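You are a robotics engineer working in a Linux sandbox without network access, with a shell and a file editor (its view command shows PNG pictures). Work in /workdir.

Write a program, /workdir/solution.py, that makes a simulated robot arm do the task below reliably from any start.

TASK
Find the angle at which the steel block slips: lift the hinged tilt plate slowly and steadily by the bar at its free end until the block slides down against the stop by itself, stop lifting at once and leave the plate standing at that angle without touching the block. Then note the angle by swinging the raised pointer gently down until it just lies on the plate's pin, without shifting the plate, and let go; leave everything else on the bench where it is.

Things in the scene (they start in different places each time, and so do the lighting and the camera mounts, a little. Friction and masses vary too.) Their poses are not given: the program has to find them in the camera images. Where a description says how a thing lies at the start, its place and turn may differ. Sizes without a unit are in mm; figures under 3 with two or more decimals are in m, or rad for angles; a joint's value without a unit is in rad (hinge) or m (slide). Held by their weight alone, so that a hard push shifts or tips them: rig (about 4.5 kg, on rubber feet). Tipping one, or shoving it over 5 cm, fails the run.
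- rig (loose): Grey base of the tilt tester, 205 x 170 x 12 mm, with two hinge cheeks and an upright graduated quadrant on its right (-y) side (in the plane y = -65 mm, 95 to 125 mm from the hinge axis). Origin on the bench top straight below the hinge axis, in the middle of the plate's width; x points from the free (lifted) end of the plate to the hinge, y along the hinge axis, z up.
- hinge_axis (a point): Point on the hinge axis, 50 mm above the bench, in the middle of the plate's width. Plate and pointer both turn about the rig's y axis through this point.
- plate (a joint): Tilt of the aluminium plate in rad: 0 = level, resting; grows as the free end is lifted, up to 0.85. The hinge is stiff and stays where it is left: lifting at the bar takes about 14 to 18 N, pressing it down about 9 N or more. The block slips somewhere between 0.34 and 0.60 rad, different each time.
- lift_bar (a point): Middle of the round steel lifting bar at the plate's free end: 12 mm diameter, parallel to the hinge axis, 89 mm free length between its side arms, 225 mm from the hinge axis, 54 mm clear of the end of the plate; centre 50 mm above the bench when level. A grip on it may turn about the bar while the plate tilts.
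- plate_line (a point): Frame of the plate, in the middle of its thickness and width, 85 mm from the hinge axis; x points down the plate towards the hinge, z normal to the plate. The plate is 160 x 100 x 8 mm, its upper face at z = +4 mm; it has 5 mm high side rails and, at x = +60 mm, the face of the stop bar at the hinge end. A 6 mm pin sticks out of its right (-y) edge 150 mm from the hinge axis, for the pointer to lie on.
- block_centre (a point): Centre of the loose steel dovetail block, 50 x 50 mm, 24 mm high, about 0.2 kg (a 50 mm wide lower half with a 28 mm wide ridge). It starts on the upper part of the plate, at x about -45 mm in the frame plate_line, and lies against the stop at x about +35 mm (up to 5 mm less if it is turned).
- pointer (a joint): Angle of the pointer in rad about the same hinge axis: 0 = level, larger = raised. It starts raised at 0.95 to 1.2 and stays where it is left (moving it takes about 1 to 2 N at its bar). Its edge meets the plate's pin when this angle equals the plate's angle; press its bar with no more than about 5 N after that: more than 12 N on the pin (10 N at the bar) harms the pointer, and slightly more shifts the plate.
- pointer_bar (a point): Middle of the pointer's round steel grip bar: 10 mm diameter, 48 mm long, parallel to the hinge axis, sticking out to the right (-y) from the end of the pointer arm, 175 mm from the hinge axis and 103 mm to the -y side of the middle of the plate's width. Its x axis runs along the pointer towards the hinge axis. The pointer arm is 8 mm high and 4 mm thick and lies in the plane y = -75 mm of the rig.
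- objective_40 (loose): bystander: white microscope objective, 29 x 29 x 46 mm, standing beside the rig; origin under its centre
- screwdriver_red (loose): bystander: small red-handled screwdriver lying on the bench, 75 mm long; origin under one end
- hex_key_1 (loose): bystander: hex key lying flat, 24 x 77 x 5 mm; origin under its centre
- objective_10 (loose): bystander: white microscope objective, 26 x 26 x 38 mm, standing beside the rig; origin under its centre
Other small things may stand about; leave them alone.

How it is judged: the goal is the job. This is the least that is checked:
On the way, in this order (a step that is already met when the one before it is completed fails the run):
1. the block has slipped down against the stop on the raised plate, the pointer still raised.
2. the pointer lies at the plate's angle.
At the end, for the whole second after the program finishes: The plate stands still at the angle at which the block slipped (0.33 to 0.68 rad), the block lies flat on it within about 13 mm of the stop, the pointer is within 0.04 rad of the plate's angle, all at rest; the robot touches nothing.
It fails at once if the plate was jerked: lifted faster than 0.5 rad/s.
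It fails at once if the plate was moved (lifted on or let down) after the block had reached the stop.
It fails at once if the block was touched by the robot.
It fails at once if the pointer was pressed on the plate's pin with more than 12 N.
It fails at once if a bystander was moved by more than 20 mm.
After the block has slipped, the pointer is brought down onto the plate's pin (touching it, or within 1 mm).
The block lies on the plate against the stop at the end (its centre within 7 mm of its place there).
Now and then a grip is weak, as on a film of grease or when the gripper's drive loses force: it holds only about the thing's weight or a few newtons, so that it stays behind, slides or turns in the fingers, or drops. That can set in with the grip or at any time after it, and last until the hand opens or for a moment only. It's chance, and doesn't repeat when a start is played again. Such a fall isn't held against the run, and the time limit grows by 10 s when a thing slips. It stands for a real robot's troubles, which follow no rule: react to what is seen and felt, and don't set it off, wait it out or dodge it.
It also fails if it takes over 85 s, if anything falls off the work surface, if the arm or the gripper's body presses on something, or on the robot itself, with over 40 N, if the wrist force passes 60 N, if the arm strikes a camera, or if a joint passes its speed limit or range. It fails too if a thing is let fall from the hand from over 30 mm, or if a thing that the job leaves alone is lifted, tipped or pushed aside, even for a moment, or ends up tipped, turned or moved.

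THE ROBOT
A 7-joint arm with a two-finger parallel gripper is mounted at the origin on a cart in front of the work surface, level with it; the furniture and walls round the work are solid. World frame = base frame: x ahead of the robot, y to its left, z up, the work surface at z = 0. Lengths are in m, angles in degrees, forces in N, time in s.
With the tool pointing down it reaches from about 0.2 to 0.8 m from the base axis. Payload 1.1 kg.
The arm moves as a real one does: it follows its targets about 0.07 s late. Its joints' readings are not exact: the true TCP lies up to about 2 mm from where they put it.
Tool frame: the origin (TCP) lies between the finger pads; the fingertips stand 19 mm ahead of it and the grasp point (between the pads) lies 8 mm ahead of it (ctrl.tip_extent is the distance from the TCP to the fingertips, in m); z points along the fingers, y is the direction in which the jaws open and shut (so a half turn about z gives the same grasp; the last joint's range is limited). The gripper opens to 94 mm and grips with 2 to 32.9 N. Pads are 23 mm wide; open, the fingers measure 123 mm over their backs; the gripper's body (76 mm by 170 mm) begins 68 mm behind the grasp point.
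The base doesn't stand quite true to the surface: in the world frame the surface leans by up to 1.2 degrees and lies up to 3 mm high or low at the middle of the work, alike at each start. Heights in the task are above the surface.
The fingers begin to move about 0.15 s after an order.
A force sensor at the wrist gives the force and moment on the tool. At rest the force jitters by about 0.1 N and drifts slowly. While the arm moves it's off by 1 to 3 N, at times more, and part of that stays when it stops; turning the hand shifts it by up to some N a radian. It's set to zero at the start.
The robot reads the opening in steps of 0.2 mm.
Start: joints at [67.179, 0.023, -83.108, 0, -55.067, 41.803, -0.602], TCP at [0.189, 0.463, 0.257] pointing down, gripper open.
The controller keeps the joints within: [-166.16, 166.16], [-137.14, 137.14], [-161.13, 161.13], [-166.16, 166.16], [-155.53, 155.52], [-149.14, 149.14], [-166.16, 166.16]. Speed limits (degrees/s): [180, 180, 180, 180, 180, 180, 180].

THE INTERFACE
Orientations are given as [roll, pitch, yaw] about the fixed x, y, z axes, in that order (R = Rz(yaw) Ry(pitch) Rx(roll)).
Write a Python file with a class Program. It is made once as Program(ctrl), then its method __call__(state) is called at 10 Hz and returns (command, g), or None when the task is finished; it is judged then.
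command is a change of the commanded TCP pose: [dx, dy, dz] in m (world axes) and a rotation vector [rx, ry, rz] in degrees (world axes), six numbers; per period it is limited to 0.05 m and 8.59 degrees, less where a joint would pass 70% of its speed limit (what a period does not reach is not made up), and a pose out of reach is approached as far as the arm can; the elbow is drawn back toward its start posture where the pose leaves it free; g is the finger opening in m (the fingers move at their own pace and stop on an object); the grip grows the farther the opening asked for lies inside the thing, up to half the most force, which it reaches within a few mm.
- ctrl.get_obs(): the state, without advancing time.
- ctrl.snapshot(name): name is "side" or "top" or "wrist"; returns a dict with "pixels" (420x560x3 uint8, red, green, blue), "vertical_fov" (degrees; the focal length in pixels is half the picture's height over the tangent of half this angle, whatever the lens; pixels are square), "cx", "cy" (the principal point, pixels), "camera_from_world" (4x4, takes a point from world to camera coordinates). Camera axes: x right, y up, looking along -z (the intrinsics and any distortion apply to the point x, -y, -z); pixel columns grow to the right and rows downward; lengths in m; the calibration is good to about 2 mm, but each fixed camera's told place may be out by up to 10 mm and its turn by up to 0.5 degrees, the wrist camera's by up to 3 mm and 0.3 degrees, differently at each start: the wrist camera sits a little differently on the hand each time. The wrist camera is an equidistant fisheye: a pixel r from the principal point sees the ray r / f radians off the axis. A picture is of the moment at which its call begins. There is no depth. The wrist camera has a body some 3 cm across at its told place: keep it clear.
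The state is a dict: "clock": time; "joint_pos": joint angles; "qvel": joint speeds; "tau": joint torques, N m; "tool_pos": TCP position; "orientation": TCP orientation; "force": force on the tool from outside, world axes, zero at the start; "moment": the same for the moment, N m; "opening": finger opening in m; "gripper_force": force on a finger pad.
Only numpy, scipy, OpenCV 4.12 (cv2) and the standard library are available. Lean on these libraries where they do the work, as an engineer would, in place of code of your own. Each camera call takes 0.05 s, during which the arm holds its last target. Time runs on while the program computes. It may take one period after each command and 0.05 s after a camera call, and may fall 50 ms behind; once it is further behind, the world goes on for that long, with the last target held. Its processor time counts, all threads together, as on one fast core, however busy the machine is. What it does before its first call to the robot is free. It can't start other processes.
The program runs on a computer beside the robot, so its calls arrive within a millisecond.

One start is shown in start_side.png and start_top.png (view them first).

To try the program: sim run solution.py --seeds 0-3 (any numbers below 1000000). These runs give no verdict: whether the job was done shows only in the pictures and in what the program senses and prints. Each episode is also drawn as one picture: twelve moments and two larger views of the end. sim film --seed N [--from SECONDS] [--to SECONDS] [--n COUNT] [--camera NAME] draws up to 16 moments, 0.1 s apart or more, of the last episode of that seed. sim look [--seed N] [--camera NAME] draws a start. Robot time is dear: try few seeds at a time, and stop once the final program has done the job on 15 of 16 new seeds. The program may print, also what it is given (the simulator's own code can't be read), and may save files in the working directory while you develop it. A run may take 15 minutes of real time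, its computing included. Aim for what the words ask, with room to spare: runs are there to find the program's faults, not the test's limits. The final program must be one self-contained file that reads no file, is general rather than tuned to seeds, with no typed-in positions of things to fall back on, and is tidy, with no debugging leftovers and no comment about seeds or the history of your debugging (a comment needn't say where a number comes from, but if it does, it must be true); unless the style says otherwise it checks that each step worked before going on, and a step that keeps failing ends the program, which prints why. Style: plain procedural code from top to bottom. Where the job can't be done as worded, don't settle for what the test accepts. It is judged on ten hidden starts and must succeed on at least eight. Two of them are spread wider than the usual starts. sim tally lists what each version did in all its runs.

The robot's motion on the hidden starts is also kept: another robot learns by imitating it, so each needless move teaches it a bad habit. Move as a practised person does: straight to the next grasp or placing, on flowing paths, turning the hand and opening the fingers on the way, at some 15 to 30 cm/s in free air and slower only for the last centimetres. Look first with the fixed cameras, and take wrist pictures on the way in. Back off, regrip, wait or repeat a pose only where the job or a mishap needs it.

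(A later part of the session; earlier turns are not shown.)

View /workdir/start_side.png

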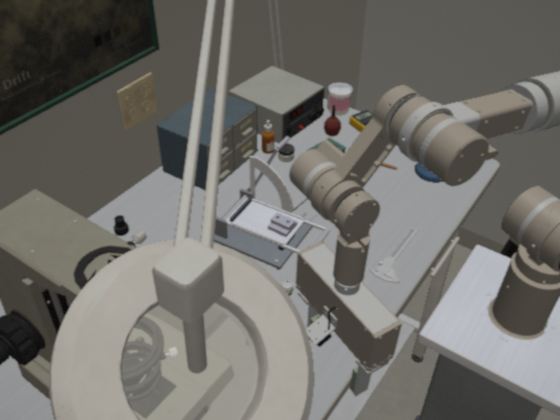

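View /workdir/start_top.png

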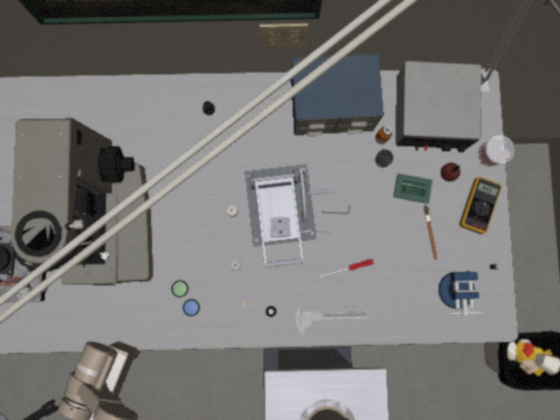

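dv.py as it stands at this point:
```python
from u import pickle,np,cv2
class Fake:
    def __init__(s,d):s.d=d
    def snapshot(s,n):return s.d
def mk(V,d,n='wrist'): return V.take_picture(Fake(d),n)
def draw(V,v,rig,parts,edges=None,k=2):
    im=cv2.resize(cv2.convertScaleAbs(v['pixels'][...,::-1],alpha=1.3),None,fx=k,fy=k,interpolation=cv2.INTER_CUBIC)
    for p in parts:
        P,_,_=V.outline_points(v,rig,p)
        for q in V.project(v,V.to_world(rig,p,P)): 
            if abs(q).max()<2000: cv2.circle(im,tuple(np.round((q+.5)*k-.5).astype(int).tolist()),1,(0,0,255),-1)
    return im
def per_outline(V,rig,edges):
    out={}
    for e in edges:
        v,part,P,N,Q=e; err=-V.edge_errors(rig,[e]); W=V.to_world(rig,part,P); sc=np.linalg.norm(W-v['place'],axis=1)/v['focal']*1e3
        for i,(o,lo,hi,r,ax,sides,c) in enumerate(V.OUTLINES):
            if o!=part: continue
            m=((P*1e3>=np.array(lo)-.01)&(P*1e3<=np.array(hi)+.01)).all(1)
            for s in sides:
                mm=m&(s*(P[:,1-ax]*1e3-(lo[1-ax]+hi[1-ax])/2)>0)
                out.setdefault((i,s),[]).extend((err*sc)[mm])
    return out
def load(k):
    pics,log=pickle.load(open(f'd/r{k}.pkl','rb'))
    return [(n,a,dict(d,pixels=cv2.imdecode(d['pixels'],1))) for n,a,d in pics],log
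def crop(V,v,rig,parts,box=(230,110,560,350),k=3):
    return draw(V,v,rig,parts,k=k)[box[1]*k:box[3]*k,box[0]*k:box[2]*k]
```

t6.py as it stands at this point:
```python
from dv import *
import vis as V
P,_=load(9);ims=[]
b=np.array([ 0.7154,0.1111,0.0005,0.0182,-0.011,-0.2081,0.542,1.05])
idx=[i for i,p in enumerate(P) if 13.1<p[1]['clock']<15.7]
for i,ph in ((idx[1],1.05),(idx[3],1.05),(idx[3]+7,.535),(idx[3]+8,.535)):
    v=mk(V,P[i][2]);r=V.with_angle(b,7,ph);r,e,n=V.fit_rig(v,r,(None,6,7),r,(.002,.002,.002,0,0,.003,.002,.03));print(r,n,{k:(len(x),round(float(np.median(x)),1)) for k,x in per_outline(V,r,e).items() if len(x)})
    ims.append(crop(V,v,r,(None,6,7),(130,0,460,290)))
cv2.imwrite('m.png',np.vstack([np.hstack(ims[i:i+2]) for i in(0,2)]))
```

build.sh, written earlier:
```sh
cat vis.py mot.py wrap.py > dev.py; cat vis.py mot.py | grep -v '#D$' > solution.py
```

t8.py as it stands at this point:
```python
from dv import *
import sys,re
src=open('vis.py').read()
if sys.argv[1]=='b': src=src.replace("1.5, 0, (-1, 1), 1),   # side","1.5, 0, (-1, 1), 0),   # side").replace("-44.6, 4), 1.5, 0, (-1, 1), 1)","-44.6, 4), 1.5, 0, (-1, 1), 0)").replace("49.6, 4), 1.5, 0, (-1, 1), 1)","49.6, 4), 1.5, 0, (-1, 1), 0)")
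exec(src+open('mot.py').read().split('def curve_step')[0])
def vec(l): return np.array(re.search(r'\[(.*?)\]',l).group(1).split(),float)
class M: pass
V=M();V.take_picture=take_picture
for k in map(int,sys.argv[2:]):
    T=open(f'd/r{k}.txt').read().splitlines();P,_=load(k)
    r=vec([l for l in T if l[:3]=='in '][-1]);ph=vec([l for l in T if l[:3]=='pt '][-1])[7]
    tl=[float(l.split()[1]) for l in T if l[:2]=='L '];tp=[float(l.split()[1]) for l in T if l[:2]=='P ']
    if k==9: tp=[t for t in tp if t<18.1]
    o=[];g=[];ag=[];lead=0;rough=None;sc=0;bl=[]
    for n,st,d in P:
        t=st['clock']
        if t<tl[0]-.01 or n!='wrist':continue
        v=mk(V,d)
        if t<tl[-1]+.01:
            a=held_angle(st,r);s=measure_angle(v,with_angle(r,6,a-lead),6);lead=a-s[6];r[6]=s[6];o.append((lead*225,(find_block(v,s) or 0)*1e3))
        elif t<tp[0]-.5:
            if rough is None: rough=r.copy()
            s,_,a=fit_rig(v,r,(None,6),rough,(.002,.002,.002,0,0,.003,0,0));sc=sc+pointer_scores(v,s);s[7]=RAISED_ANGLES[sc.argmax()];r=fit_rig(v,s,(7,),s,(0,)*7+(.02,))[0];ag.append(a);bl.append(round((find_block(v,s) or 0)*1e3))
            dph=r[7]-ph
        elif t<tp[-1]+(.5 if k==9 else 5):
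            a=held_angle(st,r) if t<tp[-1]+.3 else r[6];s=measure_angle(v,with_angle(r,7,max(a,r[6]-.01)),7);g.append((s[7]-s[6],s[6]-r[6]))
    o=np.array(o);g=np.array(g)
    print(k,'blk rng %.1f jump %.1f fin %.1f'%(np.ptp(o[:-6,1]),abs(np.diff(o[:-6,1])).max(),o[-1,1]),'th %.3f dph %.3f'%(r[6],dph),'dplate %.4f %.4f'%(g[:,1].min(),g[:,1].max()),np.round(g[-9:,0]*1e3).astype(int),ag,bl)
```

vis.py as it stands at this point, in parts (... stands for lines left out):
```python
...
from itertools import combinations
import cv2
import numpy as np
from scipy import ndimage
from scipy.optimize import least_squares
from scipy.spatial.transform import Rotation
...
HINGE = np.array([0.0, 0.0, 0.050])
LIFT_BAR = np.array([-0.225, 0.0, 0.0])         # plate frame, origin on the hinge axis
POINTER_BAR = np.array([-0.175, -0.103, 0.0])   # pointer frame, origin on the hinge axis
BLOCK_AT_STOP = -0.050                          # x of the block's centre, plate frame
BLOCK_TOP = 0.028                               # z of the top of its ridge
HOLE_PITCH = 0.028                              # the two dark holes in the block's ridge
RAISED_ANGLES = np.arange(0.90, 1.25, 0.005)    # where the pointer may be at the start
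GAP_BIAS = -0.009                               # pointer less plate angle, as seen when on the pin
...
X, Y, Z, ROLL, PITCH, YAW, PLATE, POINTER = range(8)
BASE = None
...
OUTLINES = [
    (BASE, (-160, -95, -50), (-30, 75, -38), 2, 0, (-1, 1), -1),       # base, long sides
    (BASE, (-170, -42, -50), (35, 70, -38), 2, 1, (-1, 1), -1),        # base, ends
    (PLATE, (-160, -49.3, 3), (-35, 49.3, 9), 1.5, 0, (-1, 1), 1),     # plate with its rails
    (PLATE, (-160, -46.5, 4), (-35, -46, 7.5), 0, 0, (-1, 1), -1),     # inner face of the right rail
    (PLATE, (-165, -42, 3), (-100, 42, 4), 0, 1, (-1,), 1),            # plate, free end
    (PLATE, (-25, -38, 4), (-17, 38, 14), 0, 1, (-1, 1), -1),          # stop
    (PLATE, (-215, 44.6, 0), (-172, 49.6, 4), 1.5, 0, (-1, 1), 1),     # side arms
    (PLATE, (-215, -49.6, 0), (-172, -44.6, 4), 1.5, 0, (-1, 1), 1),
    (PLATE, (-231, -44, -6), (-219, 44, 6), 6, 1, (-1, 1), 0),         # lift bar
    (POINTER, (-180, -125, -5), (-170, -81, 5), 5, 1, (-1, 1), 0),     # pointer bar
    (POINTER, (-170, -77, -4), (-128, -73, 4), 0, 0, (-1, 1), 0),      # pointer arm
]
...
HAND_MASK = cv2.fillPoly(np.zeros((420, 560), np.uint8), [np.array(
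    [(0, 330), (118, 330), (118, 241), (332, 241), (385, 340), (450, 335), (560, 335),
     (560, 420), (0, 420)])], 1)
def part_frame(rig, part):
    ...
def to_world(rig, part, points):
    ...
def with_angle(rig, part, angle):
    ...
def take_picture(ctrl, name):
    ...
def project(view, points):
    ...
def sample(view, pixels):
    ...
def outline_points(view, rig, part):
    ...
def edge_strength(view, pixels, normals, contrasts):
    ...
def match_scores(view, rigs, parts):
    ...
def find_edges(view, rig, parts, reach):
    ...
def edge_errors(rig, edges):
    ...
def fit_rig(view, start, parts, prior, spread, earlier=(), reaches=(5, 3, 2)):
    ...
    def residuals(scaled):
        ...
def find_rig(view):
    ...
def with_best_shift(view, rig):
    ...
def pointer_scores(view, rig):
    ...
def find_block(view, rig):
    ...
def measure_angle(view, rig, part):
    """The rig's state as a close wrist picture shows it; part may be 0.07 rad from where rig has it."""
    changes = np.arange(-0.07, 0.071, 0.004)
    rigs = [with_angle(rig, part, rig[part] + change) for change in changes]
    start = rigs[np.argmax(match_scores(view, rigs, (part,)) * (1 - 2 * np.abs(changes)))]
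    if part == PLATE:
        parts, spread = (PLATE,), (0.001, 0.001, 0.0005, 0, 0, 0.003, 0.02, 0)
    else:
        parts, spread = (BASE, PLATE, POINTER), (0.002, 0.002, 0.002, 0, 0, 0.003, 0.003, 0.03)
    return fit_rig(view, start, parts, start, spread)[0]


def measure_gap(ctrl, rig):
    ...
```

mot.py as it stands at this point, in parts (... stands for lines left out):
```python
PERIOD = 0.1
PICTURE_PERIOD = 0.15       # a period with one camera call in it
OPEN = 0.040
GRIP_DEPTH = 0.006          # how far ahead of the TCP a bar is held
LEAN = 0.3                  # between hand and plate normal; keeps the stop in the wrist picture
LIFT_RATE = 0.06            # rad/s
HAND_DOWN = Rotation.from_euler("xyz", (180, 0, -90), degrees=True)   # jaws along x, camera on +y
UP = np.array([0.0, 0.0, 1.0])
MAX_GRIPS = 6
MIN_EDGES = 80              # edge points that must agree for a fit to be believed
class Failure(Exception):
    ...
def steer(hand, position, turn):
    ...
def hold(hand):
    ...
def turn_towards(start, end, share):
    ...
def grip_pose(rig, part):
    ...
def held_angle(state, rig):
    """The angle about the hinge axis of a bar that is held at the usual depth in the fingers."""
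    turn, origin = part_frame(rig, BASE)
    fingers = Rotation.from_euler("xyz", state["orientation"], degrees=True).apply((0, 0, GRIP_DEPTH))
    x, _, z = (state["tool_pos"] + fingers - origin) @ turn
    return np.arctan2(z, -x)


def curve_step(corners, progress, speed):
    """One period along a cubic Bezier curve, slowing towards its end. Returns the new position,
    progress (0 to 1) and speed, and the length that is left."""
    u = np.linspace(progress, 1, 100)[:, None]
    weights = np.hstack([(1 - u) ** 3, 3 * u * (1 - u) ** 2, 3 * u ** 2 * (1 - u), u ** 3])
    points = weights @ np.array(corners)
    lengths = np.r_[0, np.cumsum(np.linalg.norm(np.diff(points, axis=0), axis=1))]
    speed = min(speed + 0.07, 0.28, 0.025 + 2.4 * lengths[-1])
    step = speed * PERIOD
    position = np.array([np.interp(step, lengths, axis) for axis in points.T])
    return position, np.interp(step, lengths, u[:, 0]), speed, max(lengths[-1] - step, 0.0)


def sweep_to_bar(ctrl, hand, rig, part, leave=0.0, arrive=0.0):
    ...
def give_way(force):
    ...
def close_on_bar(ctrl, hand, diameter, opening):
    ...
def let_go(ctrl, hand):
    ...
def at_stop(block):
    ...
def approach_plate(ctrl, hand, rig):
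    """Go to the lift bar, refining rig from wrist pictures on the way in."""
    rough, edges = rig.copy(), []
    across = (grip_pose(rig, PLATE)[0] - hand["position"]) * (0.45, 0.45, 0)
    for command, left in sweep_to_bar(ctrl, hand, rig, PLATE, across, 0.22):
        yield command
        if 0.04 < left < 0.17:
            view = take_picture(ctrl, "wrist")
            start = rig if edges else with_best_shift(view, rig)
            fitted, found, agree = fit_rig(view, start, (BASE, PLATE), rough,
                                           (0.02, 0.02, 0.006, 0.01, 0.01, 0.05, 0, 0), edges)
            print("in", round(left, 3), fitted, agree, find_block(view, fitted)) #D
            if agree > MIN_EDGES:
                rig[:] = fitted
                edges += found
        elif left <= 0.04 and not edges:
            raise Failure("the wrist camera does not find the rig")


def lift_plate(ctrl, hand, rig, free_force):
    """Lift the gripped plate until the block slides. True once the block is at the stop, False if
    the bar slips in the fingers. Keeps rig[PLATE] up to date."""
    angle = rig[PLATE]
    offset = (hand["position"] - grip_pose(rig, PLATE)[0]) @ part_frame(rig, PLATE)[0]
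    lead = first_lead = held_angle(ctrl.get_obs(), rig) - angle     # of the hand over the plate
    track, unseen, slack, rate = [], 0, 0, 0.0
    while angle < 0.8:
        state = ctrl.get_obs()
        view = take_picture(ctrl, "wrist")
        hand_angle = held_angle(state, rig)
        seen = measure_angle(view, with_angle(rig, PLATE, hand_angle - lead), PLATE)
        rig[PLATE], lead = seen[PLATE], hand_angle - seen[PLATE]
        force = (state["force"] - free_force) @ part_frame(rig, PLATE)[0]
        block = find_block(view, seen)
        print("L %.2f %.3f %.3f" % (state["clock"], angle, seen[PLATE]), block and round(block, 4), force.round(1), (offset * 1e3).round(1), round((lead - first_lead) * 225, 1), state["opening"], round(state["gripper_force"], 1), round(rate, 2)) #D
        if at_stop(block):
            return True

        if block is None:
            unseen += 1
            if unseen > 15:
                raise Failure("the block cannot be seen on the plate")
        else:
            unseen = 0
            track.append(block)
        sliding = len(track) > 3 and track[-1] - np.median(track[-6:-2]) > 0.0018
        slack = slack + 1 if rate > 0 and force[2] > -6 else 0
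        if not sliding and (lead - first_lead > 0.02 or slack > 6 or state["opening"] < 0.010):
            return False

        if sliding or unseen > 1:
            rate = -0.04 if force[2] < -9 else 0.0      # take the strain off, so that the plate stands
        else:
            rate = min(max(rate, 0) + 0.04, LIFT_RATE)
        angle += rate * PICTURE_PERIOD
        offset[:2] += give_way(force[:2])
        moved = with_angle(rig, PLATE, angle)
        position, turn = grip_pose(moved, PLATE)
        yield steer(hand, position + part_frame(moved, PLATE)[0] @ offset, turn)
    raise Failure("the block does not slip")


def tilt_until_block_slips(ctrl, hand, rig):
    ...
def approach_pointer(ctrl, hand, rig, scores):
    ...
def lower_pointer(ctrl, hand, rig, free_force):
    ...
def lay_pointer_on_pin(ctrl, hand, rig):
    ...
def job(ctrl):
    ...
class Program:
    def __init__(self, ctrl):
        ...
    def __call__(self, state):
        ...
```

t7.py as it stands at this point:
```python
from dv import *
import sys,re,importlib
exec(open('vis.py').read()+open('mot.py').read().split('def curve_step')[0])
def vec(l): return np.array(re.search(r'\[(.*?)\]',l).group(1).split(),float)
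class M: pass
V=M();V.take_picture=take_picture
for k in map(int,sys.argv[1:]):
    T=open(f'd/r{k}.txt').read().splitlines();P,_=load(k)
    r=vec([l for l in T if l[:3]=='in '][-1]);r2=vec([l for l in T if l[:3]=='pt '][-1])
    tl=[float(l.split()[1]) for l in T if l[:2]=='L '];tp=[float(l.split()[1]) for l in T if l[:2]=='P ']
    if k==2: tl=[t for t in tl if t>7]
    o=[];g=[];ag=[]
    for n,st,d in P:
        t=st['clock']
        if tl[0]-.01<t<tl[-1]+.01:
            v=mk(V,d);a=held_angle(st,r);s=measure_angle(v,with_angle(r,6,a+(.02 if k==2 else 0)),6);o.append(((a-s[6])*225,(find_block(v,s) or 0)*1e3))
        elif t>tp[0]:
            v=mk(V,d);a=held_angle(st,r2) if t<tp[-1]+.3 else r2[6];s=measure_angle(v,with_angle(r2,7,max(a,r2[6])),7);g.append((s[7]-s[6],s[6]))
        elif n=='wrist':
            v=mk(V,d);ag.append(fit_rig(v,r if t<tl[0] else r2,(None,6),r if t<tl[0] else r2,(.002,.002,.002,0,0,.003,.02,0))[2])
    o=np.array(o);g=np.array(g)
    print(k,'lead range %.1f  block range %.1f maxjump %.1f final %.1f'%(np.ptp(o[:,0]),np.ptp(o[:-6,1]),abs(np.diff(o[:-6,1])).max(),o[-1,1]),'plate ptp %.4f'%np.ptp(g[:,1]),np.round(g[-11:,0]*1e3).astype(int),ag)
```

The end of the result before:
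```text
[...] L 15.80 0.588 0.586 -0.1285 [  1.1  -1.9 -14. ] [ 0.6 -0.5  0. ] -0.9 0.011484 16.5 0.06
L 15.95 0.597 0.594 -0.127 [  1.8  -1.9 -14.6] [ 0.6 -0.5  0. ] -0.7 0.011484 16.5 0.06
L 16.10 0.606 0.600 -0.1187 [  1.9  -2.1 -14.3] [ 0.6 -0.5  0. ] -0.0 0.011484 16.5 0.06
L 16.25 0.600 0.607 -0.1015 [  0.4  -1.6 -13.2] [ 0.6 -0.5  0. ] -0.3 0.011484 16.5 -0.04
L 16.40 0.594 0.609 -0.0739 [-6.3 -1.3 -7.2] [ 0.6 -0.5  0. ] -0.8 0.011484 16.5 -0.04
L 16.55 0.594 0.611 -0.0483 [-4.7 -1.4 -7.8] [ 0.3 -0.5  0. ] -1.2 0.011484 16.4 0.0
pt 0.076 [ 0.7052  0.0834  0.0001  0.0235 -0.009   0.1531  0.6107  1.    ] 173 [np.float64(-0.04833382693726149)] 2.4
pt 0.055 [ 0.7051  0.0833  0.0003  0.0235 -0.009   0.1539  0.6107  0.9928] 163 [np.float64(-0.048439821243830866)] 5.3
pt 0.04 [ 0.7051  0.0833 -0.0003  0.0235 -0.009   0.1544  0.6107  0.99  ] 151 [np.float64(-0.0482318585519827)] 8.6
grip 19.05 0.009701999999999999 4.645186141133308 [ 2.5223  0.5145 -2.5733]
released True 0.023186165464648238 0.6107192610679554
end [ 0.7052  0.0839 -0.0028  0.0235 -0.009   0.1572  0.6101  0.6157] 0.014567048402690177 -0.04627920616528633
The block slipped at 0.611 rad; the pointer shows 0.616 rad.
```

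```bash
cd /workdir; grep '^P' d/r11.txt | tail -6; cat > t6.py <<'E'
from dv import *
import vis as V
P,_=load(11);ims=[]
b=[ 0.7054,0.0837,0.0009,0.0235,-0.009,0.1528]
for t,a in ((8.5,.281),(10.6,.352),(13.7,.472),(15.8,.60)):
    v=mk(V,min(P,key=lambda p:abs(p[1]['clock']-t))[2]);r0=np.r_[b,a,1.1];r=V.measure_angle(v,r0,6);print(r)
    r,e,n=V.fit_rig(v,r0,(6,),r0,(.001,.001,.0005,0,0,.003,.0005,0));print({k:(len(x),round(float(np.median(x)),1)) for k,x in per_outline(V,r,e).items() if len(x)})
    ims.append(crop(V,v,r,(6,),(230,110,560,350)))
cv2.imwrite('m.png',np.vstack([np.hstack(ims[i:i+2]) for i in(0,2)]))
E
python3 t6.py
```

View /workdir/m.png

```text
P 20.45 0.0157 -0.0072 0.0516 0.6107 [ 5.  -1.5  0.9] [-0.8 -0.2  1.4] 6.1 0.009701999999999999
P 20.60 0.0051 -0.0083 0.0395 0.6107 [ 4.8 -1.9  1.5] [-0.6 -0.1  1.3] 6.1 0.009701999999999999
P 20.75 -0.0026 -0.0029 0.0243 0.6107 [ 4.2 -2.   1.5] [-0.5 -0.1  1.2] 6.1 0.009701999999999999
P 20.90 -0.0066 -0.0035 0.0185 0.6107 [ 3.9 -2.6  1.8] [-0.4 -0.1  1.1] 6.1 0.009701999999999999
P 21.05 -0.0106 -0.0020 0.0163 0.6107 [ 3.3 -2.7  3.1] [-0.2 -0.1  1. ] 6.1 0.009701999999999999
P 21.20 -0.0146 -0.0014 0.0149 0.6107 [ 2.3 -3.2  4.2] [-0.2 -0.2  0.9] 6.1 0.009701999999999999
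[ 0.7058  0.0842 -0.0001  0.0235 -0.009   0.1519  0.2811  1.1   ]
{(2, -1): (79, -0.0), (2, 1): (29, -0.7), (3, -1): (26, -0.2), (3, 1): (26, 0.4), (4, -1): (17, -0.3), (5, -1): (15, 0.7), (5, 1): (15, 0.2), (6, -1): (16, -0.2), (6, 1): (16, -0.0), (8, -1): (8, 0.1), (8, 1): (8, 0.0)}
[ 0.7048  0.0837  0.0007  0.0235 -0.009   0.1512  0.3424  1.1   ]
{(2, -1): (74, 0.0), (2, 1): (29, -0.6), (3, -1): (25, -0.4), (3, 1): (25, 0.4), (4, -1): (17, -0.1), (5, -1): (15, 0.8), (5, 1): (15, 0.0), (6, -1): (16, -0.2), (6, 1): (16, 0.0), (8, -1): (8, -0.0), (8, 1): (8, 0.0)}
[ 0.7046  0.0836  0.0012  0.0235 -0.009   0.1515  0.4557  1.1   ]
{(2, -1): (65, 0.0), (2, 1): (30, -0.8), (3, -1): (26, -0.2), (3, 1): (25, 0.4), (4, -1): (17, -0.1), (5, -1): (15, 0.9), (5, 1): (15, -0.0), (6, -1): (16, -0.3), (6, 1): (16, 0.0), (8, -1): (6, -0.1), (8, 1): (8, 0.1)}
[ 0.7049  0.0836  0.0008  0.0235 -0.009   0.15    0.5857  1.1   ]
{(2, -1): (62, 0.0), (2, 1): (27, -1.0), (3, -1): (25, -0.2), (3, 1): (25, 0.2), (4, -1): (10, -0.8), (5, -1): (15, 0.6), (5, 1): (14, 0.2), (6, -1): (13, -0.6), (6, 1): (16, 0.0), (8, 1): (8, -0.0)}
```

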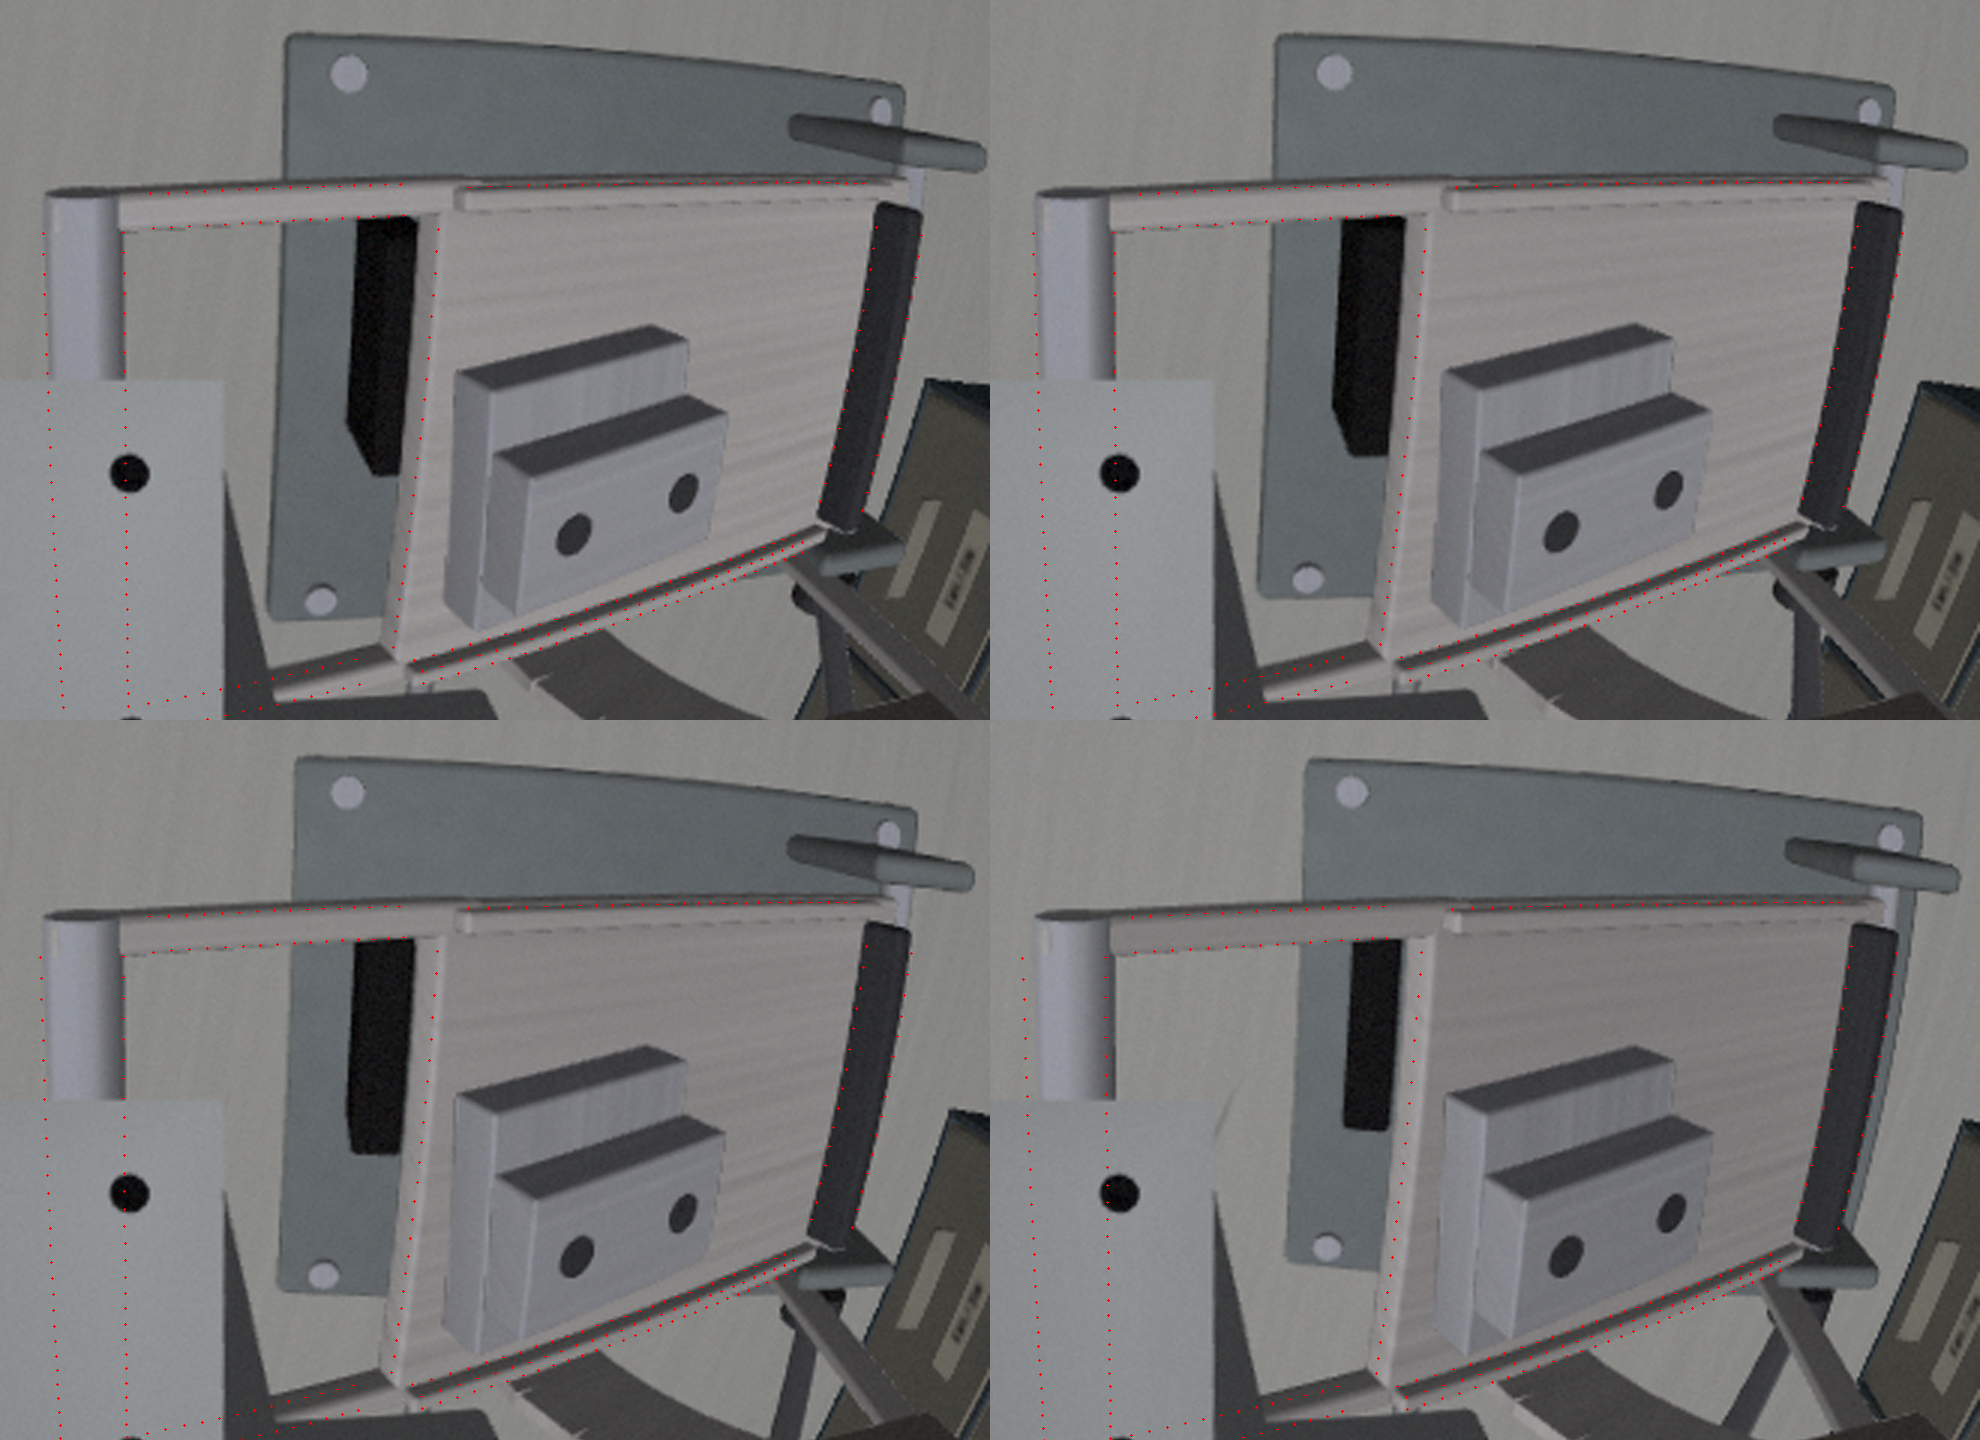

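```bash
cd /workdir; sed -i "s/^exec(src/if sys.argv[1] in 'cd': src=re.sub(r'.*# plate, free end\\\\n','',src)\nexec(src/; s/if sys.argv\[1\]=='b'/if sys.argv[1] in 'bd'/" t8.py; for v in a c d; do python3 t8.py $v 1 3 4 5 6 7 8 9 10 11 > $v.txt & done; wait; tail -1 a.txt; echo; cat c.txt; echo; cat d.txt
```

```text
11 blk rng 4.9 jump 3.6 fin -48.5 th 0.609 dph -0.003 dplate -0.0029 -0.0005 [59 42 31 16  9  7  7  8  7] [174, 163, 161] [-48, -48, -48]

1 blk rng 0.4 jump 0.4 fin -51.5 th 0.532 dph -0.001 dplate 0.0015 0.0025 [34 29 23 17 12  4 -1 -5 -1] [198, 191, 194, 180] [-50, -50, -50, -50]
3 blk rng 1.4 jump 1.2 fin -51.3 th 0.538 dph -0.008 dplate 0.0011 0.0021 [12  6  1  0 -3 -8 -9 -8 -5] [168, 171, 147] [-50, -50, -50]
4 blk rng 1.4 jump 0.9 fin -51.7 th 0.478 dph -0.014 dplate 0.0012 0.0022 [10  4  1 -5 -7 -6 -8 -6 -5] [187, 174, 178, 146] [-50, -50, -50, -50]
5 blk rng 0.8 jump 0.2 fin -50.6 th 0.532 dph -0.001 dplate 0.0009 0.0015 [16 12  8  2 -2 -7 -8 -5 -1] [177, 157, 166] [-50, -50, -50]
6 blk rng 1.5 jump 1.0 fin -51.5 th 0.458 dph -0.004 dplate 0.0009 0.0019 [ 7  8  8  4 -1 -7 -8 -8 -4] [167, 169, 158] [-50, -50, -50]
7 blk rng 2.1 jump 1.4 fin -51.3 th 0.533 dph -0.003 dplate 0.0011 0.0028 [ 14  11   5   0  -5  -7 -10  -9  -4] [179, 180, 163, 169] [-50, -50, -50, -50]
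8 blk rng 1.6 jump 1.2 fin -51.0 th 0.520 dph -0.002 dplate 0.0011 0.0018 [18 14  9  4 -3 -7 -8 -7 -3] [187, 194, 191, 173] [-50, -50, -50, -50]
9 blk rng 1.3 jump 0.2 fin -50.6 th 0.539 dph 0.009 dplate -0.0000 0.0004 [26 14  3 -3 -3 -3 -3 -4] [185, 181, 146, 135] [-50, -50, -50, -50]
10 blk rng 1.0 jump 0.3 fin -51.5 th 0.629 dph -0.007 dplate 0.0013 0.0032 [12  8  4  1 -2 -3 -3 -5 -3] [147, 165, 161, 155] [-50, -50, -50, -50]
11 blk rng 3.5 jump 2.0 fin -49.1 th 0.613 dph 0.009 dplate 0.0010 0.0021 [50 35 23 12  5  5  3  2 -1] [136, 136, 150] [-50, -50, -49]

1 blk rng 0.4 jump 0.3 fin -51.7 th 0.535 dph -0.001 dplate 0.0012 0.0021 [38 32 26 19 14  7  1 -3  1] [182, 177, 175, 169] [-50, -50, -50, -49]
3 blk rng 1.5 jump 1.1 fin -51.3 th 0.538 dph -0.008 dplate 0.0010 0.0019 [12  7  2  1 -3 -7 -8 -8 -4] [166, 167, 152] [-50, -50, -50]
4 blk rng 0.9 jump 0.6 fin -51.5 th 0.477 dph -0.010 dplate 0.0012 0.0022 [12  5  2 -4 -6 -4 -7 -6 -4] [173, 167, 178, 163] [-49, -50, -49, -49]
5 blk rng 0.4 jump 0.3 fin -49.8 th 0.529 dph -0.005 dplate 0.0011 0.0017 [15 11  4  0 -4 -7 -8 -6  3] [166, 145, 150] [-49, -49, -50]
6 blk rng 1.9 jump 1.1 fin -51.5 th 0.457 dph -0.005 dplate 0.0008 0.0019 [ 8  9  9  5 -1 -6 -7 -8 -3] [166, 170, 158] [-49, -49, -50]
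7 blk rng 2.3 jump 1.5 fin -51.4 th 0.534 dph -0.002 dplate 0.0009 0.0022 [ 14  11   5   0  -4  -8 -10 -10  -4] [187, 177, 164, 163] [-50, -50, -50, -50]
8 blk rng 1.3 jump 1.0 fin -50.5 th 0.518 dph -0.003 dplate 0.0014 0.0021 [20 16 10  5 -1 -5 -6 -6 -1] [189, 187, 174, 151] [-50, -50, -50, -50]
9 blk rng 0.5 jump 0.2 fin -49.6 th 0.533 dph -0.000 dplate -0.0001 0.0009 [29 14  2 -3 -8 -7 -7 -3] [176, 177, 144, 145] [-49, -49, -49, -50]
10 blk rng 1.1 jump 0.3 fin -51.5 th 0.629 dph -0.006 dplate 0.0012 0.0033 [12  8  6  2 -1 -2 -3 -4 -3] [137, 167, 180, 169] [-50, -50, -49, -50]
11 blk rng 3.9 jump 1.7 fin -49.1 th 0.613 dph 0.018 dplate 0.0015 0.0021 [53 36 24 13 13 13 13  3 10] [153, 138, 133] [-49, -49, -49]
```

```bash
cd /workdir; cat > t9.py <<'E'
from dv import *
import sys,re
src=open('vis.py').read();sp=eval(sys.argv[2])
if sys.argv[1]=='c': src=re.sub(r'.*# plate, free end\n','',src)
src=src.replace("(0.001, 0.001, 0.0005, 0, 0, 0.003, 0.02, 0)",str(sp))
exec(src+open('mot.py').read().split('def curve_step')[0])
def vec(l): return np.array(re.search(r'\[(.*?)\]',l).group(1).split(),float)
class M: pass
V=M();V.take_picture=take_picture
print(sys.argv[1:3])
for k in (1,3,4,5,6,7,8,9,10,11):
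    T=open(f'd/r{k}.txt').read().splitlines();P,_=load(k)
    r=vec([l for l in T if l[:3]=='in '][-1]);tl=[float(l.split()[1]) for l in T if l[:2]=='L '];o=[];lead=None
    for n,st,d in P:
        if not tl[0]-.01<st['clock']<tl[-1]+.01:continue
        v=mk(V,d)
        if lead is None: r=fit_rig(v,r,(6,),r,(.001,.001,.0005,0,0,.003,0,0))[0];lead=l0=held_angle(st,r)
        a=held_angle(st,r);s=measure_angle(v,with_angle(r,6,a-lead),6);lead=a-s[6];o.append(((lead-l0)*225,(find_block(v,s) or 0)*1e3))
    o=np.array(o);print(k,'lead %.1f..%.1f last %.1f'%(o[:,0].min(),o[:,0].max(),o[-1,0]),'blk rng %.1f jump %.1f fin %.1f'%(np.ptp(o[:-6,1]),abs(np.diff(o[:-6,1])).max(),o[-1,1]))
E
python3 t9.py a "(0,0,0,0,0,0,.02,0)" >a.txt & python3 t9.py c "(0,0,0,0,0,0,.02,0)" >b.txt & python3 t9.py a "(.0003,.0001,0,0,0,0,.02,0)" >c.txt & python3 t9.py c "(.0005,.0001,0,0,0,0,.02,0)" >d.txt; wait; paste a.txt b.txt; paste c.txt d.txt
```

```text
['a', '(0,0,0,0,0,0,.02,0)']	['c', '(0,0,0,0,0,0,.02,0)']
1 lead -2.1..0.3 last -2.0 blk rng 0.8 jump 0.1 fin -51.6	1 lead -2.6..0.3 last -2.6 blk rng 1.3 jump 0.1 fin -51.9
3 lead -0.9..0.4 last -0.8 blk rng 1.3 jump 0.2 fin -52.5	3 lead -1.3..0.5 last -1.2 blk rng 1.7 jump 0.2 fin -52.5
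4 lead -0.6..0.3 last -0.6 blk rng 0.6 jump 0.1 fin -51.6	4 lead -0.5..0.4 last -0.5 blk rng 0.7 jump 0.2 fin -51.2
5 lead -1.9..0.1 last -1.8 blk rng 0.4 jump 0.1 fin -50.3	5 lead -1.6..0.4 last -1.5 blk rng 0.5 jump 0.1 fin -49.8
6 lead -2.0..0.1 last -1.8 blk rng 0.4 jump 0.1 fin -50.6	6 lead -1.4..0.1 last -1.4 blk rng 0.6 jump 0.2 fin -50.2
7 lead -2.6..11.0 last -2.6 blk rng 1.1 jump 0.3 fin -51.0	7 lead -3.2..10.6 last -3.1 blk rng 1.4 jump 0.3 fin -51.3
8 lead -1.8..9.4 last -1.7 blk rng 0.6 jump 0.3 fin -50.1	8 lead -1.7..9.3 last -1.7 blk rng 0.7 jump 0.3 fin -50.0
9 lead -2.4..0.1 last -2.1 blk rng 0.4 jump 0.1 fin -49.3	9 lead -2.5..0.2 last -2.3 blk rng 0.7 jump 0.2 fin -49.0
10 lead -1.3..0.2 last -1.2 blk rng 0.9 jump 0.2 fin -51.6	10 lead -1.4..0.4 last -1.3 blk rng 1.1 jump 0.2 fin -51.4
11 lead -3.0..5.0 last -1.6 blk rng 2.2 jump 0.4 fin -50.0	11 lead -2.6..5.5 last -1.6 blk rng 2.1 jump 0.3 fin -49.9
['a', '(.0003,.0001,0,0,0,0,.02,0)']	['c', '(.0005,.0001,0,0,0,0,.02,0)']
1 lead -2.1..0.2 last -1.9 blk rng 0.8 jump 0.1 fin -51.6	1 lead -2.3..0.2 last -2.2 blk rng 1.4 jump 0.2 fin -52.2
3 lead -1.3..0.3 last -1.2 blk rng 0.9 jump 0.2 fin -51.8	3 lead -1.8..0.4 last -1.7 blk rng 1.1 jump 0.2 fin -51.7
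4 lead -0.6..0.2 last -0.5 blk rng 0.6 jump 0.2 fin -51.8	4 lead -0.5..0.4 last -0.5 blk rng 0.7 jump 0.1 fin -51.5
5 lead -1.3..0.1 last -1.2 blk rng 0.5 jump 0.1 fin -50.7	5 lead -0.9..0.4 last -0.8 blk rng 0.7 jump 0.1 fin -50.7
6 lead -1.9..-0.1 last -1.8 blk rng 0.5 jump 0.1 fin -51.4	6 lead -1.4..0.0 last -1.3 blk rng 0.8 jump 0.2 fin -51.4
7 lead -2.2..11.2 last -2.2 blk rng 1.0 jump 0.3 fin -51.0	7 lead -2.4..10.9 last -2.4 blk rng 1.5 jump 0.4 fin -51.5
8 lead -1.1..9.7 last -1.1 blk rng 0.6 jump 0.4 fin -50.5	8 lead -1.1..9.7 last -0.8 blk rng 1.0 jump 0.5 fin -50.6
9 lead -2.2..0.0 last -1.9 blk rng 0.6 jump 0.1 fin -49.5	9 lead -2.2..0.2 last -2.0 blk rng 1.5 jump 0.2 fin -50.1
10 lead -1.4..0.1 last -1.3 blk rng 0.9 jump 0.2 fin -51.7	10 lead -1.5..0.4 last -1.2 blk rng 1.1 jump 0.1 fin -51.5
11 lead -2.8..5.3 last -1.6 blk rng 2.1 jump 0.5 fin -50.0	11 lead -2.3..5.9 last -1.5 blk rng 2.1 jump 0.4 fin -50.0
```

```bash
cd /workdir; python3 - <<'E'
s=open('vis.py').read()
s=s.replace("(0.001, 0.001, 0.0005, 0, 0, 0.003, 0.02, 0)","(0.0003, 0.0001, 0, 0, 0, 0, 0.02, 0)")
open('vis.py','w').write(s)
s=open('mot.py').read()
s=s.replace('''            raise Failure("the wrist camera does not find the rig")
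''','''            raise Failure("the wrist camera does not find the rig")
    # The hand keeps this view of the plate while lifting: fix the pose now, while the angle is known.
    rig[:] = fit_rig(take_picture(ctrl, "wrist"), rig, (PLATE,), rig,
                     (0.001, 0.001, 0.0005, 0, 0, 0.003, 0, 0))[0]
''')
s=s.replace("first_lead","least_lead").replace("        rig[PLATE], lead = seen[PLATE], hand_angle - seen[PLATE]\n","        rig[PLATE], lead = seen[PLATE], hand_angle - seen[PLATE]\n        least_lead = min(least_lead, lead)\n")
s=s.replace("lead - least_lead > 0.02 ","lead - least_lead > 0.022 ")
open('mot.py','w').write(s)
s=open('t8.py').read()
s=s.replace("            a=held_angle(st,r);s=measure_angle(v,with_angle(r,6,a-lead)","            if not o: r=fit_rig(v,r,(6,),r,(.001,.001,.0005,0,0,.003,0,0))[0]\n            a=held_angle(st,r);s=measure_angle(v,with_angle(r,6,a-lead)").replace("    print(k,","    if k==11: print(o[:,0].round(1))\n    print(k,")
open('t8.py','w').write(s)
E
python3 t8.py a 1 3 4 5 6 > a.txt & python3 t8.py a 7 8 9 10 11 > b.txt; wait; cat a.txt b.txt; sh build.sh
```

```text
1 blk rng 0.7 jump 0.2 fin -51.6 th 0.542 dph -0.002 dplate -0.0001 0.0011 [31 25 19 13  8  1 -5 -8 -4] [212, 211, 211, 202] [-50, -50, -50, -50]
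3 blk rng 0.9 jump 0.2 fin -51.8 th 0.542 dph -0.007 dplate 0.0015 0.0032 [  9   4  -1  -3  -7 -10 -12 -12  -6] [188, 191, 177] [-50, -50, -50]
4 blk rng 0.6 jump 0.2 fin -51.8 th 0.477 dph -0.015 dplate 0.0027 0.0057 [  5  -2  -5 -11 -12 -13 -14 -10  -8] [187, 177, 196, 164] [-50, -50, -49, -50]
5 blk rng 0.5 jump 0.1 fin -50.7 th 0.539 dph -0.002 dplate 0.0006 0.0027 [ 12   8   2  -1  -7 -11 -13  -9  -4] [199, 182, 182] [-50, -50, -50]
6 blk rng 0.5 jump 0.1 fin -51.4 th 0.462 dph -0.004 dplate 0.0010 0.0029 [  5   5   4   0  -4  -8 -10 -11  -8] [193, 185, 169] [-50, -50, -50]
7 blk rng 1.0 jump 0.3 fin -51.0 th 0.548 dph 0.001 dplate -0.0021 -0.0007 [ 10   7   2  -4  -8 -10 -12 -12  -9] [209, 198, 192, 196] [-50, -50, -50, -50]
8 blk rng 0.6 jump 0.3 fin -50.5 th 0.530 dph -0.001 dplate -0.0012 0.0002 [ 15  10   6   1  -6  -9  -9 -10  -5] [196, 198, 200, 199] [-50, -50, -50, -50]
9 blk rng 0.5 jump 0.1 fin -49.6 th 0.546 dph 0.011 dplate -0.0015 0.0003 [24 11  1 -3 -7 -8 -8 -7] [178, 180, 148, 138] [-50, -50, -50, -50]
10 blk rng 0.9 jump 0.2 fin -51.7 th 0.633 dph -0.007 dplate 0.0024 0.0043 [  7   2   0  -5  -8 -10 -10  -9  -4] [156, 188, 195, 192] [-49, -50, -50, -50]
[ 0.2  0.2  0.3  0.5  0.5  0.5  0.5  0.5  0.4  0.3  0.3  0.4  0.4  0.4  0.4  0.4  0.4  0.4  0.4  0.4  0.4  0.4  0.4  0.4  0.4  0.4  0.4  0.5  0.5  0.5  0.5
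  0.5  0.6  0.6  0.5  0.6  0.6  0.5  0.5  0.5  0.6  0.6  0.6  0.6  0.6  0.6  0.7  0.7  5.4 -2.8 -2.8 -2.6 -2.5 -2.5 -2.5 -2.5 -2.5 -2.5 -2.5 -2.5 -2.5 -2.5
 -2.4 -2.4 -2.1 -2.2 -2.  -2.1 -2.1 -2.1 -1.8 -1.9 -1.9 -1.7 -1.7 -1.7 -1.7 -1.7 -1.5 -1.5 -1.3 -1.4 -1.5]
11 blk rng 2.1 jump 0.5 fin -50.0 th 0.619 dph 0.010 dplate 0.0008 0.0019 [46 30 19  9  3  1  1  0 -3] [163, 145, 150] [-50, -50, -49]
```

```bash
cd /workdir; sim run solution.py --seeds 307 | grep -v drawn; sim run solution.py --seeds 205 | grep -v drawn
```

```text
seed 307: ran (21.75 s)
  peaks (forces smoothed over 0.04 s; joint_speed as a share of its limit): {'wrist_N': 16.24, 'joint_speed': 0.37}
  printed:
    The block slipped at 0.617 rad; the pointer shows 0.617 rad.
1 run
seed 205: ran (20.9 s)
  peaks (forces smoothed over 0.04 s; joint_speed as a share of its limit): {'wrist_N': 18.47, 'joint_speed': 0.19}
  printed:
    The block slipped at 0.546 rad; the pointer shows 0.539 rad.
1 run
```

```bash
cd /workdir; sim run solution.py --seeds 400-407 | grep -v drawn;  sim run solution.py --seeds 408-415 | grep -v drawn; python3 - <<'E'
import cv2,glob,numpy as np
I=[]
for s in range(400,416):
    im=cv2.imread(glob.glob(f'pics/film_*_{s}.png')[0]);I.append(cv2.putText(im[675:960,130:560].copy(),str(s),(350,20),0,.7,(0,255,255),2))
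cv2.imwrite('m.png',np.vstack([np.hstack(I[i:i+4]) for i in range(0,16,4)]))
E
sim tally | tail -20; grep -nE 'print|#D|open\(|seed' solution.py
```

View /workdir/m.png

```text
seed 400: ran (21.25 s)
  peaks (forces smoothed over 0.04 s; joint_speed as a share of its limit): {'wrist_N': 17.26, 'joint_speed': 0.22}
  printed:
    The block slipped at 0.577 rad; the pointer shows 0.567 rad.
seed 401: ran (20.35 s)
  peaks (forces smoothed over 0.04 s; joint_speed as a share of its limit): {'wrist_N': 17.1, 'joint_speed': 0.34}
  printed:
    The block slipped at 0.507 rad; the pointer shows 0.504 rad.
seed 402: ran (20.25 s)
  peaks (forces smoothed over 0.04 s; joint_speed as a share of its limit): {'wrist_N': 16.79, 'joint_speed': 0.23}
  printed:
    The block slipped at 0.523 rad; the pointer shows 0.526 rad.
seed 403: ran (21.0 s)
  peaks (forces smoothed over 0.04 s; joint_speed as a share of its limit): {'wrist_N': 16.21, 'joint_speed': 0.34}
  printed:
    The block slipped at 0.589 rad; the pointer shows 0.589 rad.
seed 404: ran (21.0 s)
  peaks (forces smoothed over 0.04 s; joint_speed as a share of its limit): {'wrist_N': 16.36, 'joint_speed': 0.26}
  printed:
    The block slipped at 0.591 rad; the pointer shows 0.593 rad.
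seed 405: ran (22.0 s)
  peaks (forces smoothed over 0.04 s; joint_speed as a share of its limit): {'wrist_N': 15.89, 'joint_speed': 0.38}
  printed:
    The block slipped at 0.646 rad; the pointer shows 0.646 rad.
seed 406: ran (21.85 s)
  peaks (forces smoothed over 0.04 s; joint_speed as a share of its limit): {'wrist_N': 15.71, 'joint_speed': 0.27}
  printed:
    The block slipped at 0.620 rad; the pointer shows 0.619 rad.
seed 407: ran (21.85 s)
  peaks (forces smoothed over 0.04 s; joint_speed as a share of its limit): {'wrist_N': 17.38, 'joint_speed': 0.25}
  printed:
    The block slipped at 0.646 rad; the pointer shows 0.635 rad.
8 run
seed 408: ran (22.05 s)
  peaks (forces smoothed over 0.04 s; joint_speed as a share of its limit): {'wrist_N': 19.45, 'joint_speed': 0.16}
  printed:
    The block slipped at 0.636 rad; the pointer shows 0.623 rad.
seed 409: ran (21.3 s)
  peaks (forces smoothed over 0.04 s; joint_speed as a share of its limit): {'wrist_N': 16.8, 'joint_speed': 0.38}
  printed:
    The block slipped at 0.554 rad; the pointer shows 0.553 rad.
seed 410: ran (21.8 s)
  peaks (forces smoothed over 0.04 s; joint_speed as a share of its limit): {'wrist_N': 17.99, 'joint_speed': 0.25}
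  printed:
    The block slipped at 0.580 rad; the pointer shows 0.575 rad.
seed 411: ran (20.35 s)
  peaks (forces smoothed over 0.04 s; joint_speed as a share of its limit): {'wrist_N': 16.68, 'joint_speed': 0.32}
  printed:
    The block slipped at 0.500 rad; the pointer shows 0.493 rad.
seed 412: ran (21.65 s)
  peaks (forces smoothed over 0.04 s; joint_speed as a share of its limit): {'wrist_N': 18.45, 'joint_speed': 0.17}
  printed:
    The block slipped at 0.598 rad; the pointer shows 0.593 rad.
seed 413: ran (21.65 s)
  peaks (forces smoothed over 0.04 s; joint_speed as a share of its limit): {'wrist_N': 17.87, 'joint_speed': 0.18}
  printed:
    The block slipped at 0.626 rad; the pointer shows 0.625 rad.
seed 414: ran (22.1 s)
  peaks (forces smoothed over 0.04 s; joint_speed as a share of its limit): {'wrist_N': 18.69, 'joint_speed': 0.32}
  printed:
    The block slipped at 0.578 rad; the pointer shows 0.569 rad.
seed 415: ran (22.3 s)
  peaks (forces smoothed over 0.04 s; joint_speed as a share of its limit): {'wrist_N': 18.28, 'joint_speed': 0.29}
  printed:
    The block slipped at 0.607 rad; the pointer shows 0.605 rad.
8 run
version 1, probe0.py: 2 runs, on seeds 0-1; peak wrist force 0 N, highest fall 0 mm, largest shift of a thing to be left alone 0 mm
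version 2, probe1.py: 1 runs, on seeds 0; peak wrist force 1 N, highest fall 0 mm, largest shift of a thing to be left alone 0 mm
version 3, dev.py: 1 runs, on seeds 0; peak wrist force 18 N, highest fall 1 mm, largest shift of a thing to be left alone 0 mm
version 4, dev.py: 2 runs, on seeds 1-2; peak wrist force 23 N, highest fall 1 mm, largest shift of a thing to be left alone 0 mm
version 5, dev.py: 4 runs, on seeds 3-6; peak wrist force 18 N, highest fall 1 mm, largest shift of a thing to be left alone 0 mm
version 6, inj.py: 2 runs, on seeds 7-8; peak wrist force 20 N, highest fall 1 mm, largest shift of a thing to be left alone 0 mm
version 7, solution.py: 8 runs, on seeds 200-207; peak wrist force 19 N, highest fall 1 mm, largest shift of a thing to be left alone 0 mm
version 8, dev.py: 2 runs, on seeds 205-206; peak wrist force 18 N, highest fall 1 mm, largest shift of a thing to be left alone 0 mm
version 9, solution.py: 16 runs, on seeds 300-315; peak wrist force 20 N, highest fall 1 mm, largest shift of a thing to be left alone 0 mm
version 10, dev.py: 1 runs, on seeds 307; peak wrist force 16 N, highest fall 1 mm, largest shift of a thing to be left alone 0 mm
version 11, solution.py as it stands: 18 runs, on seeds 205,307,400-415; peak wrist force 19 N, highest fall 1 mm, largest shift of a thing to be left alone 0 mm
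461:        print("The lift bar slipped; gripping it again.")
531:        print("The pointer is not on the pin; gripping it again.")
561:    print(f"The block slipped at {rig[PLATE]:.3f} rad; the pointer shows {seen[POINTER]:.3f} rad.")
572:            print(f"Stopped: {failure}.")
```

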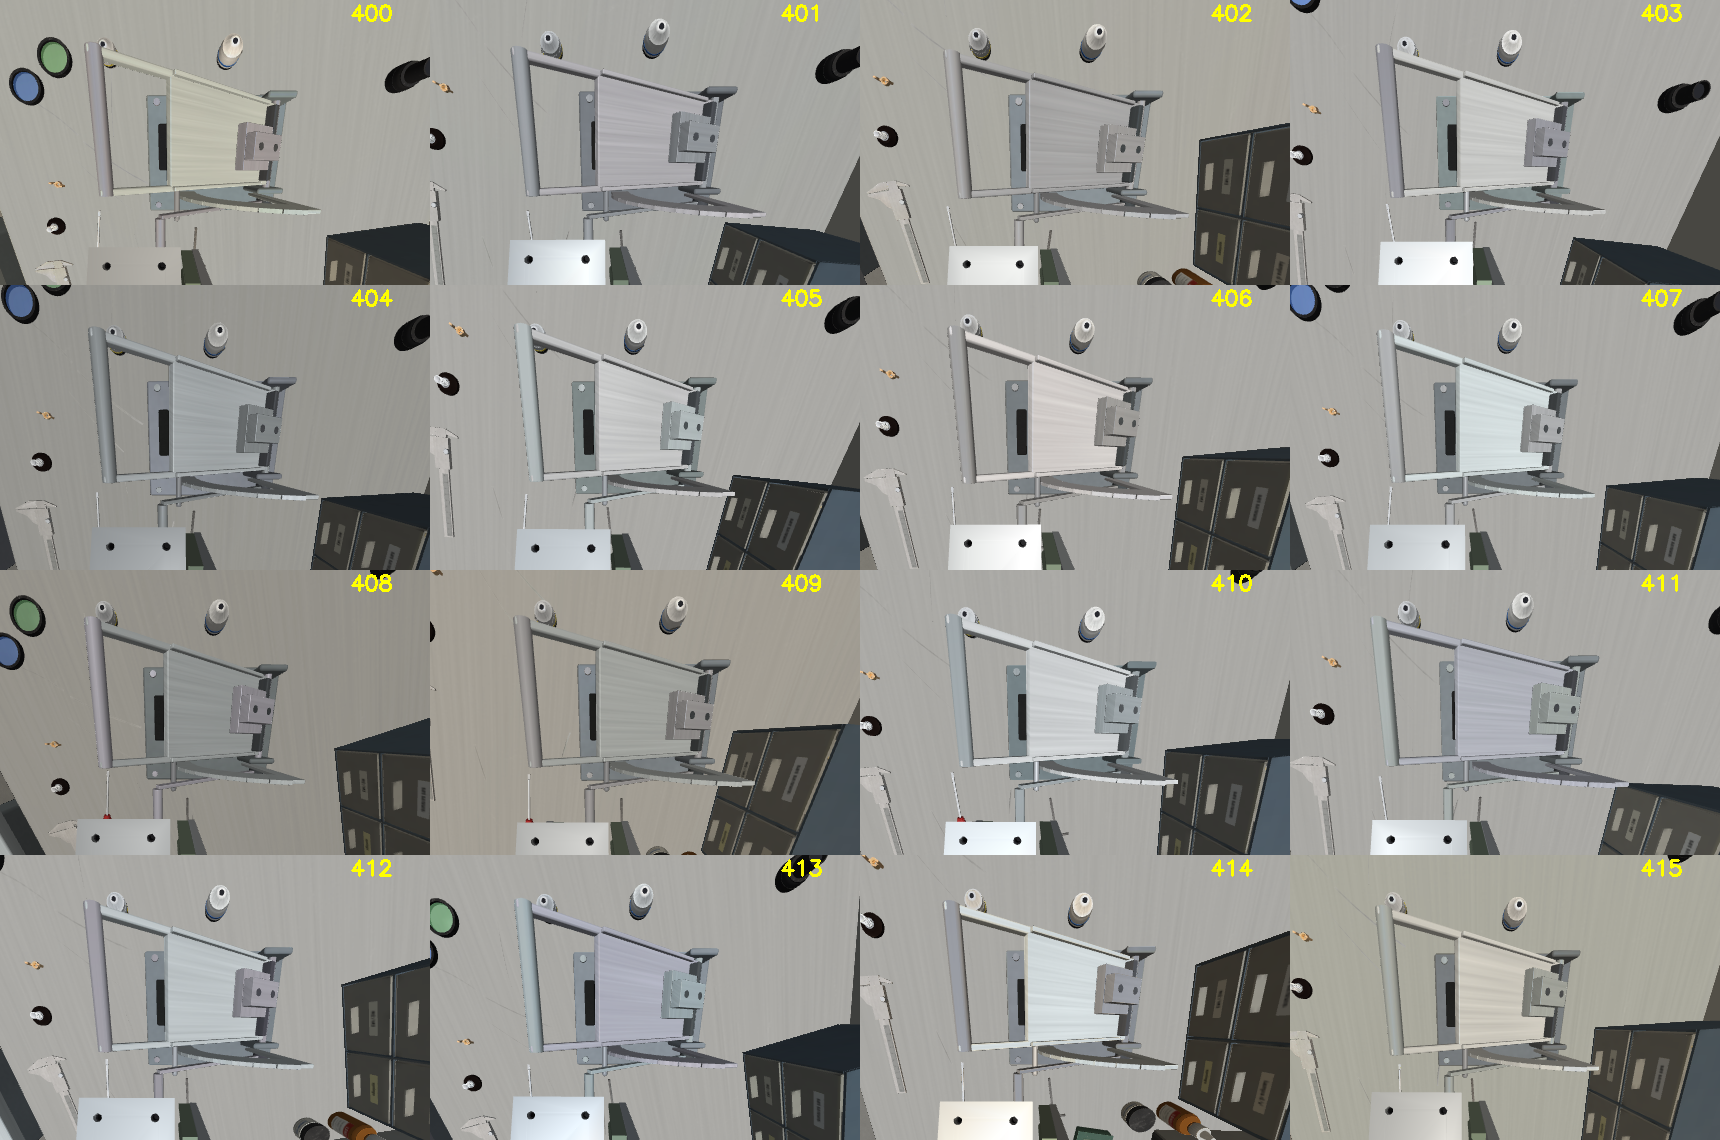

